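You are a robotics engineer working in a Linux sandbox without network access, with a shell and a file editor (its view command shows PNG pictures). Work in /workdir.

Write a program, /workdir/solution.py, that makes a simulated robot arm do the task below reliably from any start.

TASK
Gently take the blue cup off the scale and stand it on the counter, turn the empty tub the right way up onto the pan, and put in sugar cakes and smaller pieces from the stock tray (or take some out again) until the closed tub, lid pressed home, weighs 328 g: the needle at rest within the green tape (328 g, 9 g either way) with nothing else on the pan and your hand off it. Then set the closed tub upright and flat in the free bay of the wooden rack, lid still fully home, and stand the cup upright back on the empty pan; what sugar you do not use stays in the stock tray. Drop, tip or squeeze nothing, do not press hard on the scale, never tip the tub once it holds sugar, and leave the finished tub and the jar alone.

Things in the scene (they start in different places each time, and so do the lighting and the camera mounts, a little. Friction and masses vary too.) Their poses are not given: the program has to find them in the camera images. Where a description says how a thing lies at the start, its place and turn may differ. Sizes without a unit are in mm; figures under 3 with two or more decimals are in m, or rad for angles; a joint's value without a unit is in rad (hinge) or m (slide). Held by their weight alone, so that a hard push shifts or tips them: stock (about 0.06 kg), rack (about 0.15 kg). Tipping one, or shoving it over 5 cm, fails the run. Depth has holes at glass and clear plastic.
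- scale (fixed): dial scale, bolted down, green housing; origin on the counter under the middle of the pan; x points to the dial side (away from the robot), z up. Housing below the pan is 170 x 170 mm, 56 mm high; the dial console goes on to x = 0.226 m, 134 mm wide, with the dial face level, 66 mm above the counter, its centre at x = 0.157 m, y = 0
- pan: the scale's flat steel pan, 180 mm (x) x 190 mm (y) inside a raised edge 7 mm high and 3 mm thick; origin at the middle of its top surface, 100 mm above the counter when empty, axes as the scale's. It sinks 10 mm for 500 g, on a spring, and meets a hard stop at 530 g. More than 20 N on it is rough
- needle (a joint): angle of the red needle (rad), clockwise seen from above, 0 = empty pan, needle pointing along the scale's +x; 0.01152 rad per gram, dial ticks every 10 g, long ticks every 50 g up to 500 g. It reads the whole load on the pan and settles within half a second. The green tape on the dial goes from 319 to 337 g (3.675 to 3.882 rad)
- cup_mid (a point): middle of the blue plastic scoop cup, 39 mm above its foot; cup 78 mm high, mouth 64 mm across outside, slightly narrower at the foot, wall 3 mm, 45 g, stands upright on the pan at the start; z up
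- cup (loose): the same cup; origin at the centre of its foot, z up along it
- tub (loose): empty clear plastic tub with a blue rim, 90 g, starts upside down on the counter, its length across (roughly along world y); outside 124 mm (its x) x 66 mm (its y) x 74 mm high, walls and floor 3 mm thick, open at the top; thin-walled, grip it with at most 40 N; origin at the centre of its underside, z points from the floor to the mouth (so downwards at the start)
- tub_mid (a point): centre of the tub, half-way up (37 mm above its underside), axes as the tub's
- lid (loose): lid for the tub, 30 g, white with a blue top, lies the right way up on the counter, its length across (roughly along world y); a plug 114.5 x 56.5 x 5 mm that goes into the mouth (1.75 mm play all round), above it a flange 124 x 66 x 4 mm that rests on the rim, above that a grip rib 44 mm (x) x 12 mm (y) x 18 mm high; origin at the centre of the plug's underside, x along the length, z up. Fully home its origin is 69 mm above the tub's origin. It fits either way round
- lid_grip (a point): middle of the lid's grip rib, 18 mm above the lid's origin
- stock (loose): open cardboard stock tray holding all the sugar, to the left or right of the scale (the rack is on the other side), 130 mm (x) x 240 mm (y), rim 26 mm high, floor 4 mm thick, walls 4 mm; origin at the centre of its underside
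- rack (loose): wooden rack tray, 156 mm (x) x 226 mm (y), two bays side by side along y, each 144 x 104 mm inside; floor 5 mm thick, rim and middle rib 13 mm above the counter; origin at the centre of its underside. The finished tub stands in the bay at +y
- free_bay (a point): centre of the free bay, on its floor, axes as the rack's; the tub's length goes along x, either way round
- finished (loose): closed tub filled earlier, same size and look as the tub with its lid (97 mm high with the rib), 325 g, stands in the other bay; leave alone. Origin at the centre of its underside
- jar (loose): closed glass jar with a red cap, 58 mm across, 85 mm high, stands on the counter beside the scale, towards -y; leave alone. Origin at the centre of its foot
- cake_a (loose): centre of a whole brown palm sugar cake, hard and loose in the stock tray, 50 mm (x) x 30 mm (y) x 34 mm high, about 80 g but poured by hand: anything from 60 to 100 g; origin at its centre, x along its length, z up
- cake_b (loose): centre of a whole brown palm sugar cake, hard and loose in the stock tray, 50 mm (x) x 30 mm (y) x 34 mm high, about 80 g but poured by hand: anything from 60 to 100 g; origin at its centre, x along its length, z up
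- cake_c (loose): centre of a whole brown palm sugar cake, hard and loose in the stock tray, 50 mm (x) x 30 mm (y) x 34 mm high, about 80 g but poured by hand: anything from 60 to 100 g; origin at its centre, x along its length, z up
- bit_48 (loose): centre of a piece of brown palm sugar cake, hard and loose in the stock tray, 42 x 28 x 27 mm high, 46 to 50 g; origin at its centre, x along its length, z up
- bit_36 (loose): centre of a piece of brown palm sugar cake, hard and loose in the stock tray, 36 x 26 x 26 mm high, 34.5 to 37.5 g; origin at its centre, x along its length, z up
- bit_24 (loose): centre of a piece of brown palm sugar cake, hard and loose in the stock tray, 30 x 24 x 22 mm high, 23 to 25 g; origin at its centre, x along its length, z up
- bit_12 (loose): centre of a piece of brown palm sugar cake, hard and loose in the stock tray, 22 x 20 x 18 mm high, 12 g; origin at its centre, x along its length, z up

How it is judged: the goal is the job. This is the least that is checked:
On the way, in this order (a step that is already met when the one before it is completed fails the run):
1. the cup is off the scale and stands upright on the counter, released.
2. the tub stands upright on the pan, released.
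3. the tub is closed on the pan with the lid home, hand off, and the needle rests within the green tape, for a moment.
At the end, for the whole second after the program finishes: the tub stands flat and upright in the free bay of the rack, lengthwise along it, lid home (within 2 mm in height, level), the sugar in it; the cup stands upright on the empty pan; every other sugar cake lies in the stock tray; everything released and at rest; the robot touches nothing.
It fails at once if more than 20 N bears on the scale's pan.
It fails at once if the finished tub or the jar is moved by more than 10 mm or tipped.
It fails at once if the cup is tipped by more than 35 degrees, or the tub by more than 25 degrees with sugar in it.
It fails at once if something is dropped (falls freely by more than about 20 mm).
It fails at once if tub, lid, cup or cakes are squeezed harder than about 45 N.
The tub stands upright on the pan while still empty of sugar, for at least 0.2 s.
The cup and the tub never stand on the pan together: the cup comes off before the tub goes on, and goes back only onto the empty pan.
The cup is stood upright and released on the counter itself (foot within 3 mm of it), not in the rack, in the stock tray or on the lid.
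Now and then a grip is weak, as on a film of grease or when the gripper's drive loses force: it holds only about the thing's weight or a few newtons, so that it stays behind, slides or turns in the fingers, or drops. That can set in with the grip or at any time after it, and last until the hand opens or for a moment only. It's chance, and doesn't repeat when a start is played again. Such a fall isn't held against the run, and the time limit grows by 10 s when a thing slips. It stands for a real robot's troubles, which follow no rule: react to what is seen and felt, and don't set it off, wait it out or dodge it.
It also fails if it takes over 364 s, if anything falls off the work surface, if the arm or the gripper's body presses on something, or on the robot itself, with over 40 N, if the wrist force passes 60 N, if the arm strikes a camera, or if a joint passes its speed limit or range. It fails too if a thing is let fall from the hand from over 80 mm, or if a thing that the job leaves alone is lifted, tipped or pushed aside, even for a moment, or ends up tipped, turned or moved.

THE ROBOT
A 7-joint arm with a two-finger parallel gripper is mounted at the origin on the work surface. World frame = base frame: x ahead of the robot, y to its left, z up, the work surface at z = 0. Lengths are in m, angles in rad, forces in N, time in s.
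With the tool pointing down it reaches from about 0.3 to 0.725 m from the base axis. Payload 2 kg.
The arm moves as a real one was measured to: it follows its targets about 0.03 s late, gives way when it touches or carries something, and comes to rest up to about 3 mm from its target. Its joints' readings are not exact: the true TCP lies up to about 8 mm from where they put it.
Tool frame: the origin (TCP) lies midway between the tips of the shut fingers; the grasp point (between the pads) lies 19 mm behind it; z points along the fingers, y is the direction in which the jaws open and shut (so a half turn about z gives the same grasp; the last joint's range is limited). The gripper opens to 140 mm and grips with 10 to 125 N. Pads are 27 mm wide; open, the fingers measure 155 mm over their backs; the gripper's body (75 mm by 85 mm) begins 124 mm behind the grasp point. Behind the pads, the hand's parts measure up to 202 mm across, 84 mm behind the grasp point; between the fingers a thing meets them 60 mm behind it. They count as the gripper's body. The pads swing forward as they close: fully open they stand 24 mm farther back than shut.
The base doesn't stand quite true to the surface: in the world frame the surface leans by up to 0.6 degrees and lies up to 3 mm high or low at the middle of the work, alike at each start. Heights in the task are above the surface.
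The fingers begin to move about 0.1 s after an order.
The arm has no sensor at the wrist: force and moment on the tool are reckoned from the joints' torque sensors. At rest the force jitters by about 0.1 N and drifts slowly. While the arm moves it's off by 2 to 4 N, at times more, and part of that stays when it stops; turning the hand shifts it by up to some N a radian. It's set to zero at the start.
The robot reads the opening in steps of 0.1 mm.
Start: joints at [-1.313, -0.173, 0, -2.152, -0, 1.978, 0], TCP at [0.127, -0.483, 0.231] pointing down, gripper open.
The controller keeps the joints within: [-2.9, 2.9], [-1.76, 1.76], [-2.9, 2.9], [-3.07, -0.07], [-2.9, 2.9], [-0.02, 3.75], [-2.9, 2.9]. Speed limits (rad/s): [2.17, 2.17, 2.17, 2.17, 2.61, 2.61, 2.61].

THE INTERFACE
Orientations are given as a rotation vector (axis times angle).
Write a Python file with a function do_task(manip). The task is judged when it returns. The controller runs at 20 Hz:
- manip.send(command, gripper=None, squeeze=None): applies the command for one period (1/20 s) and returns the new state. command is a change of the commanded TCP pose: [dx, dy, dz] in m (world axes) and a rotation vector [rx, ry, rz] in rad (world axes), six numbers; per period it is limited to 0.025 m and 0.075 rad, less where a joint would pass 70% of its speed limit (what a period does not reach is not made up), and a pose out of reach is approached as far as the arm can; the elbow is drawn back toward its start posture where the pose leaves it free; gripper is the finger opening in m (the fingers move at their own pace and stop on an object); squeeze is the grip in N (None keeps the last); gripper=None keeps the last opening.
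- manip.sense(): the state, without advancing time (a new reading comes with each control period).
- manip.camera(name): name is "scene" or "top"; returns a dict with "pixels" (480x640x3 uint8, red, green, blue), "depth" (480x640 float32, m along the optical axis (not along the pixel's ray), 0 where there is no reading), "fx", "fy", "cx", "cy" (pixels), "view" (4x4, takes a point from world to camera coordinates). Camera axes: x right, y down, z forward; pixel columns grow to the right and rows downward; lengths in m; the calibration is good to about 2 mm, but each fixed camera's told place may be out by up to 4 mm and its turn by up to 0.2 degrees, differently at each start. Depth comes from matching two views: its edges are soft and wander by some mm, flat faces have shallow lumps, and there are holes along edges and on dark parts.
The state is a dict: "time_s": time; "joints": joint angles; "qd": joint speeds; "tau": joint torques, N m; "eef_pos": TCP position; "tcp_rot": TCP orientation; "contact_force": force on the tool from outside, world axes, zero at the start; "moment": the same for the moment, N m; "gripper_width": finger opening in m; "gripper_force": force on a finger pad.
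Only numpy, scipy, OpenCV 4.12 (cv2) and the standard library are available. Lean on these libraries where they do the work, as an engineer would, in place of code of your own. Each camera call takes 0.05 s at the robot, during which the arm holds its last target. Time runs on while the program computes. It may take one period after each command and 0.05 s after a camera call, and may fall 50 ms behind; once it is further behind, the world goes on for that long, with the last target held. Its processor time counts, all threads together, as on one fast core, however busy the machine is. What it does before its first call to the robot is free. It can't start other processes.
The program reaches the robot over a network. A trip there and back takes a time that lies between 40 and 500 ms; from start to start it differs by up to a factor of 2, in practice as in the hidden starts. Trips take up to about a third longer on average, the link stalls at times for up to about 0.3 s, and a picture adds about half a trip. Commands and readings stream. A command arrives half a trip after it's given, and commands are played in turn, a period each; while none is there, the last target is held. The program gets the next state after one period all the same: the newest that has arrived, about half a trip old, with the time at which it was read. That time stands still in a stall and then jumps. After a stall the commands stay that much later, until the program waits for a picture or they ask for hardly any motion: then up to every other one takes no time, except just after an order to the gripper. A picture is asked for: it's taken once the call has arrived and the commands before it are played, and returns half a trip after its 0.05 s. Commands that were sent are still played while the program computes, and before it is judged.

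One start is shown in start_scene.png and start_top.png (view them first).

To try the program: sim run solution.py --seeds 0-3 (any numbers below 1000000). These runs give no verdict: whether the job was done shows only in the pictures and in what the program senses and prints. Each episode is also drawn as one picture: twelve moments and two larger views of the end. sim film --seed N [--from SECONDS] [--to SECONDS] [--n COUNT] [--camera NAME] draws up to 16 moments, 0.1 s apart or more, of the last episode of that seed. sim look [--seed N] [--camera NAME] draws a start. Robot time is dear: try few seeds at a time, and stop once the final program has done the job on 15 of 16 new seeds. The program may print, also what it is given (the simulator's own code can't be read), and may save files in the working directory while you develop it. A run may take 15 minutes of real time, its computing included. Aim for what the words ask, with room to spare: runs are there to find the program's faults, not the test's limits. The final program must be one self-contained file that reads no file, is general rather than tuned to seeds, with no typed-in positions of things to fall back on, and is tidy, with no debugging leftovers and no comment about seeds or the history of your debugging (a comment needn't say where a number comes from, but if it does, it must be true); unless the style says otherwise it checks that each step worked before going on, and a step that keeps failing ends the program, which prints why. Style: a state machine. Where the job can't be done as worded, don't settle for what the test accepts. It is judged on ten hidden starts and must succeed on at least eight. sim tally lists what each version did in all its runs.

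View /workdir/start_scene.png

View /workdir/start_top.png

```bash
cd /workdir; ls -la; sim --help; sim run --help; sim film --help; sim look --help; nproc; python3 -V
```

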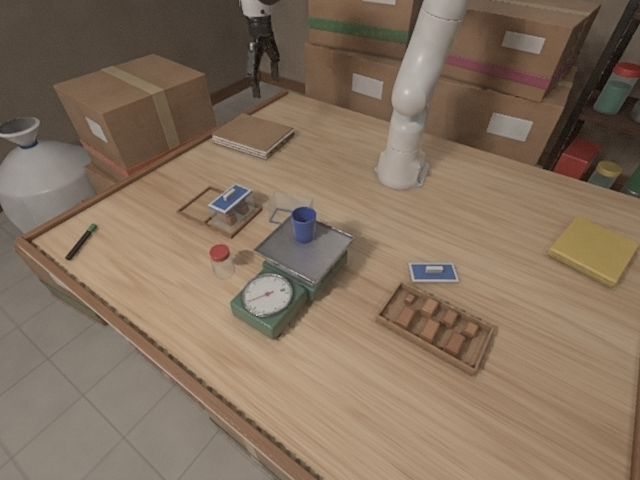

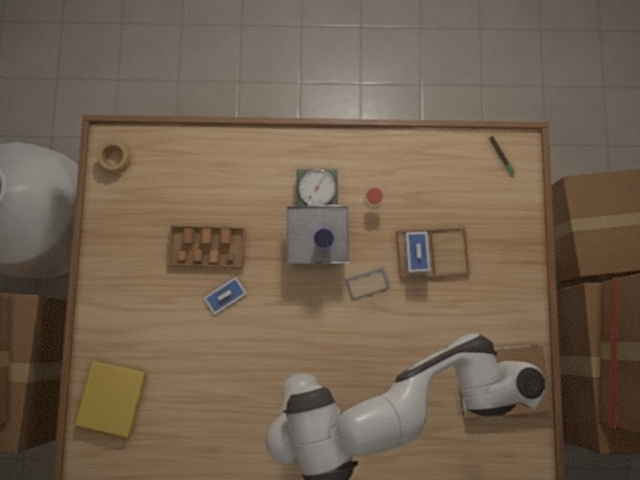

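```text
total 804
drwxr-xr-x  3 agent agent   4096 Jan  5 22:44 .
drwxr-xr-x 23 root  root    4096 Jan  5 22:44 ..
drwxr-xr-x  2 agent agent   4096 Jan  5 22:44 pics
-rw-r--r--  1 agent agent 403657 Jan  1  1970 start_scene.png
-rw-r--r--  1 agent agent 405440 Jan  1  1970 start_top.png
usage: sim [-h] {run,look,film,tally} ...

positional arguments:
  {run,look,film,tally}

options:
  -h, --help            show this help message and exit
usage: sim run [-h] [--seeds SEEDS] [--film] program

positional arguments:
  program

options:
  -h, --help     show this help message and exit
  --seeds SEEDS
  --film
usage: sim film [-h] [--seed SEED] [--from START] [--to STOP] [--n N]
                [--camera CAMERA]

options:
  -h, --help       show this help message and exit
  --seed SEED
  --from START
  --to STOP
  --n N
  --camera CAMERA
usage: sim look [-h] [--seed SEED] [--camera CAMERA]

options:
  -h, --help       show this help message and exit
  --seed SEED
  --camera CAMERA
4
Python 3.13.15
```

```bash
cd /workdir; mkdir -p d; cat > probe.py <<'E'
import numpy as np, pickle, os, time
def do_task(m):
    s=m.sense(); print(s)
    out={'s':s,'top':[],'scene':[]}
    for i in range(3):
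        for n in('top','scene'):
            out[n].append(m.camera(n)); print(n,m.sense()['time_s'])
    k=len([f for f in os.listdir('d') if f.startswith('p')])
    fn='d/p_%d.pkl'%int(abs(out['top'][0]['view'][0,3])*1e7)
    pickle.dump(out,open(fn,'wb')); print(fn)
    for n in('top','scene'):
        c=out[n][0]; print({k:v for k,v in c.items() if k not in('pixels','depth')})
E
time sim run probe.py --seeds 0-7; ls d pics
```

```text
seed 0: ran (3.68 s)
  peaks (forces smoothed over 0.04 s; joint_speed as a share of its limit): {'wrist_N': 0.05, 'joint_speed': 0.0}
  printed:
    {'time_s': 0.0, 'joints': array([-1.31301573e+00, -1.73804845e-01,  3.67520809e-05, -2.15395524e+00,
           -9.67762141e-05,  1.97892782e+00,  3.10408330e-05]), 'qd': array([-0.00283712, -0.00046671, -0.00247529,  0.00020939,  0.00132043,
            0.00459719,  0.00041848]), 'tau': array([ -0.21488959, -26.11242363,  -0.39251019,  24.68209985,
             0.63372882,   2.7411222 ,   0.11469968]), 'eef_pos': array([ 0.12727688, -0.48279652,  0.23037784]), 'tcp_rot': array([-2.48805520e+00,  1.91702084e+00,  1.61213336e-03]), 'contact_force': array([0., 0., 0.]), 'moment': array([-0.00278606, -0.00180213, -0.00419068]), 'gripper_force': 0.0, 'gripper_width': 0.139965}
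    top 0.2667
    scene 0.7083
    top 1.0833
    scene 1.4583
    top 1.8917
    scene 2.25
    d/p_101157.pkl
    {'fx': 648.094876443084, 'fy': 648.094876443084, 'cx': 316.78074091713086, 'cy': 235.56771623460125, 'view': array([[-5.88855147e-03, -9.99982638e-01,  2.19423973e-04,
            -1.01157261e-02],
           [-9.84756656e-01,  5.76074510e-03, -1.73842290e-01,
             5.48435443e-01],
           [ 1.73838008e-01, -1.23975849e-03, -9.84773482e-01,
             1.99367118e+00],
           [ 0.00000000e+00,  0.00000000e+00,  0.00000000e+00,
             1.00000000e+00]])}
    {'fx': 363.7738553096314, 'fy': 363.7738553096314, 'cx': 316.8633703004943, 'cy': 239.03133000635856, 'view': array([[-0.59946502,  0.80039913,  0.00170771,  0.31408935],
           [ 0.58572955,  0.44013868, -0.68058713, -0.24521554],
           [-0.54549297, -0.40698792, -0.73266517,  1.31831153],
           [ 0.        ,  0.        ,  0.        ,  1.        ]])}
seed 1: ran (4.18 s)
  peaks (forces smoothed over 0.04 s; joint_speed as a share of its limit): {'wrist_N': 0.05, 'joint_speed': 0.0}
  printed:
    {'time_s': 0.0, 'joints': array([-1.31299753e+00, -1.73788166e-01,  1.13713607e-05, -2.15397335e+00,
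           -9.16350992e-05,  1.97897596e+00, -4.93166672e-06]), 'qd': array([-0.00242225,  0.00058691,  0.00293746,  0.00266372,  0.00167656,
            0.00244371,  0.00123128]), 'tau': array([ -0.21216283, -26.09213394,  -0.38275619,  24.70625247,
             0.65180263,   2.74891486,   0.114382  ]), 'eef_pos': array([ 0.12727736, -0.48280407,  0.23036516]), 'tcp_rot': array([-2.48808194e+00,  1.91698764e+00,  1.58678021e-03]), 'contact_force': array([0., 0., 0.]), 'moment': array([ 0.00413541, -0.00946162,  0.00279932]), 'gripper_force': 0.0, 'gripper_width': 0.139965}
    top 0.3167
    scene 0.8417
    top 1.2667
    scene 1.7583
    top 2.2167
    scene 2.6917
    d/p_102077.pkl
    {'fx': 648.094876443084, 'fy': 648.094876443084, 'cx': 316.78074091713086, 'cy': 235.56771623460125, 'view': array([[-2.02867953e-02, -9.99786973e-01, -3.80192806e-03,
             1.02077534e-02],
           [-9.83969838e-01,  2.06394520e-02, -1.77136589e-01,
             5.43289006e-01],
           [ 1.77177324e-01,  1.47448813e-04, -9.84178934e-01,
             2.01747565e+00],
           [ 0.00000000e+00,  0.00000000e+00,  0.00000000e+00,
             1.00000000e+00]])}
    {'fx': 363.7738553096314, 'fy': 363.7738553096314, 'cx': 316.8633703004943, 'cy': 239.03133000635856, 'view': array([[-5.65556776e-01,  8.24709185e-01,  5.41734577e-04,
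             2.91323125e-01],
           [ 5.97104977e-01,  4.09926679e-01, -6.89511251e-01,
            -2.53839016e-01],
           [-5.68868333e-01, -3.89634287e-01, -7.24274770e-01,
             1.29613076e+00],
           [ 0.00000000e+00,  0.00000000e+00,  0.00000000e+00,
             1.00000000e+00]])}
seed 2: ran (4.06 s)
  peaks (forces smoothed over 0.04 s; joint_speed as a share of its limit): {'wrist_N': 0.05, 'joint_speed': 0.0}
  printed:
    {'time_s': 0.0, 'joints': array([-1.31297303e+00, -1.73787543e-01,  2.30764967e-05, -2.15395693e+00,
           -1.11435641e-04,  1.97899056e+00,  7.19716334e-06]), 'qd': array([ 0.00176847,  0.00171886,  0.0015745 , -0.00185891,  0.00132633,
            0.00099611,  0.00035431]), 'tau': array([ -0.21525563, -26.11075758,  -0.41308076,  24.68187853,
             0.6392874 ,   2.74249923,   0.09275316]), 'eef_pos': array([ 0.12729213, -0.48281268,  0.23037389]), 'tcp_rot': array([-2.48813978e+00,  1.91696923e+00,  1.56836355e-03]), 'contact_force': array([0., 0., 0.]), 'moment': array([ 0.00104149,  0.00543351, -0.00295929]), 'gripper_force': 0.0, 'gripper_width': 0.139965}
    top 0.3167
    scene 0.775
    top 1.2667
    scene 1.7167
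    top 2.1833
    scene 2.6083
    d/p_224162.pkl
    {'fx': 648.094876443084, 'fy': 648.094876443084, 'cx': 316.78074091713086, 'cy': 235.56771623460125, 'view': array([[ 0.01220214, -0.99977454,  0.0173774 , -0.02241625],
           [-0.98434486, -0.01506612, -0.17560812,  0.55054668],
           [ 0.17583034, -0.01496256, -0.98430677,  2.02120109],
           [ 0.        ,  0.        ,  0.        ,  1.        ]])}
    {'fx': 363.7738553096314, 'fy': 363.7738553096314, 'cx': 316.8633703004943, 'cy': 239.03133000635856, 'view': array([[-0.59504996,  0.80337295, -0.02252659,  0.33414622],
           [ 0.58740769,  0.41561526, -0.69441785, -0.24922845],
           [-0.54851412, -0.42644561, -0.7192193 ,  1.32223814],
           [ 0.        ,  0.        ,  0.        ,  1.        ]])}
seed 3: ran (2.95 s)
  peaks (forces smoothed over 0.04 s; joint_speed as a share of its limit): {'wrist_N': 0.05, 'joint_speed': 0.0}
  printed:
    {'time_s': 0.0, 'joints': array([-1.31299068e+00, -1.73790818e-01,  4.89901583e-06, -2.15395900e+00,
           -6.71405992e-05,  1.97896637e+00,  1.29359610e-05]), 'qd': array([ 2.87570348e-04,  2.27878088e-03, -6.85564241e-04, -1.19835224e-03,
           -4.81628741e-05, -1.43599008e-03, -1.56662307e-05]), 'tau': array([ -0.19465629, -26.10209318,  -0.40248773,  24.66334891,
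             0.6387599 ,   2.75427588,   0.11861655]), 'eef_pos': array([ 0.12728527, -0.48280514,  0.23037243]), 'tcp_rot': array([-2.48804473e+00,  1.91701277e+00,  1.55494543e-03]), 'contact_force': array([0., 0., 0.]), 'moment': array([-0.00275229, -0.00382618, -0.0058509 ]), 'gripper_force': 0.0, 'gripper_width': 0.139965}
    top 0.1917
    scene 0.4583
    top 0.7333
    scene 1.0
    top 1.3
    scene 1.575
    d/p_5280.pkl
    {'fx': 648.094876443084, 'fy': 648.094876443084, 'cx': 316.78074091713086, 'cy': 235.56771623460125, 'view': array([[ 2.31116195e-02, -9.99730941e-01, -1.97431085e-03,
            -5.28067605e-04],
           [-9.87057155e-01, -2.25050597e-02, -1.58781913e-01,
             5.29713353e-01],
           [ 1.58694760e-01,  5.61846481e-03, -9.87311707e-01,
             2.02739042e+00],
           [ 0.00000000e+00,  0.00000000e+00,  0.00000000e+00,
             1.00000000e+00]])}
    {'fx': 363.7738553096314, 'fy': 363.7738553096314, 'cx': 316.8633703004943, 'cy': 239.03133000635856, 'view': array([[-0.58739266,  0.809237  , -0.0102639 ,  0.32748595],
           [ 0.59236928,  0.42126667, -0.68675544, -0.25362977],
           [-0.55142407, -0.40947512, -0.72681608,  1.31849337],
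           [ 0.        ,  0.        ,  0.        ,  1.        ]])}
seed 4: ran (3.2 s)
  peaks (forces smoothed over 0.04 s; joint_speed as a share of its limit): {'wrist_N': 0.05, 'joint_speed': 0.0}
  printed:
    {'time_s': 0.0, 'joints': array([-1.31299324e+00, -1.73787400e-01,  1.79372885e-05, -2.15394441e+00,
           -8.78387064e-05,  1.97896513e+00, -2.65578283e-05]), 'qd': array([-8.20335583e-04, -5.51590919e-04, -1.42815334e-03,  8.78491142e-04,
            1.03993276e-03, -2.78083707e-04, -2.30220959e-05]), 'tau': array([ -0.20797431, -26.12717813,  -0.40990224,  24.68559943,
             0.62952986,   2.76921021,   0.08783798]), 'eef_pos': array([ 0.12728566, -0.48281068,  0.23037751]), 'tcp_rot': array([-2.48811845e+00,  1.91695457e+00,  1.56294893e-03]), 'contact_force': array([0., 0., 0.]), 'moment': array([ 0.01086756, -0.00780553,  0.01167052]), 'gripper_force': 0.0, 'gripper_width': 0.139965}
    top 0.2417
    scene 0.525
    top 0.85
    scene 1.175
    top 1.4833
    scene 1.8167
    d/p_17092.pkl
    {'fx': 648.094876443084, 'fy': 648.094876443084, 'cx': 316.78074091713086, 'cy': 235.56771623460125, 'view': array([[ 1.45153714e-02, -9.99858752e-01, -8.47225353e-03,
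             1.70929366e-03],
           [-9.83500048e-01, -1.27487824e-02, -1.80458093e-01,
             5.52364908e-01],
           [ 1.80324593e-01,  1.09518780e-02, -9.83546185e-01,
             2.01729177e+00],
           [ 0.00000000e+00,  0.00000000e+00,  0.00000000e+00,
             1.00000000e+00]])}
    {'fx': 363.7738553096314, 'fy': 363.7738553096314, 'cx': 316.8633703004943, 'cy': 239.03133000635856, 'view': array([[-0.56942912,  0.82196787, -0.01092277,  0.28110419],
           [ 0.58809375,  0.39805379, -0.70405889, -0.23610018],
           [-0.57436593, -0.40733525, -0.71005758,  1.33648561],
           [ 0.        ,  0.        ,  0.        ,  1.        ]])}
seed 5: ran (3.43 s)
  peaks (forces smoothed over 0.04 s; joint_speed as a share of its limit): {'wrist_N': 0.05, 'joint_speed': 0.0}
  printed:
    {'time_s': 0.0, 'joints': array([-1.31298931e+00, -1.73806697e-01,  1.32050439e-05, -2.15398676e+00,
           -8.43814353e-05,  1.97894226e+00, -3.20700293e-05]), 'qd': array([-0.0013916 , -0.00180659,  0.00073703,  0.00016517,  0.00120237,
           -0.00328796, -0.00166791]), 'tau': array([ -0.19951153, -26.13210615,  -0.39130641,  24.65400968,
             0.62586854,   2.73746031,   0.1229796 ]), 'eef_pos': array([ 0.12728018, -0.48278713,  0.23036513]), 'tcp_rot': array([-2.48809698e+00,  1.91693128e+00,  1.61622607e-03]), 'contact_force': array([0., 0., 0.]), 'moment': array([-0.00091843,  0.00245836,  0.00394077]), 'gripper_force': 0.0, 'gripper_width': 0.139965}
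    top 0.4417
    scene 0.7417
    top 1.0583
    scene 1.3917
    top 1.7083
    scene 2.05
    d/p_34558.pkl
    {'fx': 648.094876443084, 'fy': 648.094876443084, 'cx': 316.78074091713086, 'cy': 235.56771623460125, 'view': array([[-0.01473389, -0.9998585 ,  0.00811738, -0.00345587],
           [-0.98527266,  0.01313486, -0.17048535,  0.5384741 ],
           [ 0.17035461, -0.01050974, -0.98532677,  2.00961822],
           [ 0.        ,  0.        ,  0.        ,  1.        ]])}
    {'fx': 363.7738553096314, 'fy': 363.7738553096314, 'cx': 316.8633703004943, 'cy': 239.03133000635856, 'view': array([[-0.61477657,  0.78862907,  0.0106753 ,  0.34239162],
           [ 0.56882772,  0.45272494, -0.68664049, -0.23237808],
           [-0.54633762, -0.41605808, -0.72691876,  1.3067849 ],
           [ 0.        ,  0.        ,  0.        ,  1.        ]])}
seed 6: ran (3.91 s)
  peaks (forces smoothed over 0.04 s; joint_speed as a share of its limit): {'wrist_N': 0.05, 'joint_speed': 0.0}
  printed:
    {'time_s': 0.0, 'joints': array([-1.31301736e+00, -1.73809687e-01,  1.25476912e-05, -2.15396681e+00,
           -1.17483872e-04,  1.97898742e+00, -5.81260514e-07]), 'qd': array([ 0.00018696, -0.00077369, -0.00103103,  0.00108834,  0.00052927,
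           -0.00045142,  0.00024565]), 'tau': array([ -0.19076766, -26.09318534,  -0.3916443 ,  24.68573963,
             0.61690304,   2.75289946,   0.10021613]), 'eef_pos': array([ 0.12726345, -0.48281708,  0.23038001]), 'tcp_rot': array([-2.48810384e+00,  1.91702980e+00,  1.56055840e-03]), 'contact_force': array([0., 0., 0.]), 'moment': array([0.00478112, 0.0017399 , 0.00221751]), 'gripper_force': 0.0, 'gripper_width': 0.139965}
    top 0.2917
    scene 0.6917
    top 1.2917
    scene 1.6583
    top 2.0667
    scene 2.4917
    d/p_205621.pkl
    {'fx': 648.094876443084, 'fy': 648.094876443084, 'cx': 316.78074091713086, 'cy': 235.56771623460125, 'view': array([[ 9.60415426e-03, -9.99953074e-01,  1.26914512e-03,
            -2.05621515e-02],
           [-9.86383553e-01, -9.68219725e-03, -1.64175949e-01,
             5.53153472e-01],
           [ 1.64180533e-01,  3.24907265e-04, -9.86430255e-01,
             2.00951440e+00],
           [ 0.00000000e+00,  0.00000000e+00,  0.00000000e+00,
             1.00000000e+00]])}
    {'fx': 363.7738553096314, 'fy': 363.7738553096314, 'cx': 316.8633703004943, 'cy': 239.03133000635856, 'view': array([[-0.57971559,  0.81481549, -0.0023551 ,  0.29928421],
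           [ 0.599048  ,  0.42424101, -0.6790884 , -0.25571254],
           [-0.55233262, -0.39508895, -0.73405272,  1.31421962],
           [ 0.        ,  0.        ,  0.        ,  1.        ]])}
seed 7: ran (2.99 s)
  peaks (forces smoothed over 0.04 s; joint_speed as a share of its limit): {'wrist_N': 0.05, 'joint_speed': 0.0}
  printed:
    {'time_s': 0.0, 'joints': array([-1.31301069e+00, -1.73786779e-01,  8.66994470e-06, -2.15399375e+00,
           -8.76919947e-05,  1.97894816e+00, -1.53789300e-06]), 'qd': array([ 0.00012836,  0.00095729,  0.0022025 , -0.00141654,  0.00099729,
            0.00140014, -0.00108543]), 'tau': array([ -0.17325714, -26.12482658,  -0.4253892 ,  24.70451561,
             0.62803805,   2.7193087 ,   0.11619093]), 'eef_pos': array([ 0.12726611, -0.48278777,  0.2303524 ]), 'tcp_rot': array([-2.48803545e+00,  1.91699303e+00,  1.64452340e-03]), 'contact_force': array([0., 0., 0.]), 'moment': array([-0.00583618,  0.0039084 ,  0.01058811]), 'gripper_force': 0.0, 'gripper_width': 0.139965}
    top 0.2
    scene 0.5
    top 0.7417
    scene 1.0333
    top 1.275
    scene 1.6083
    d/p_40366.pkl
    {'fx': 648.094876443084, 'fy': 648.094876443084, 'cx': 316.78074091713086, 'cy': 235.56771623460125, 'view': array([[ 0.02769878, -0.99960465, -0.00482889, -0.00403666],
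           [-0.98298526, -0.0263601 , -0.1817832 ,  0.54903434],
           [ 0.18158405,  0.0097819 , -0.98332678,  1.9975912 ],
           [ 0.        ,  0.        ,  0.        ,  1.        ]])}
    {'fx': 363.7738553096314, 'fy': 363.7738553096314, 'cx': 316.8633703004943, 'cy': 239.03133000635856, 'view': array([[-0.58686542,  0.80935699, -0.02302686,  0.32605149],
           [ 0.59300796,  0.410279  , -0.69282949, -0.24568643],
           [-0.55129895, -0.42025278, -0.7207337 ,  1.2827029 ],
           [ 0.        ,  0.        ,  0.        ,  1.        ]])}
8 run
d:
p_101157.pkl
p_102077.pkl
p_17092.pkl
p_205621.pkl
p_224162.pkl
p_34558.pkl
p_40366.pkl
p_5280.pkl

pics:

real	0m18.940s
user	0m0.033s
sys	0m0.012s
```

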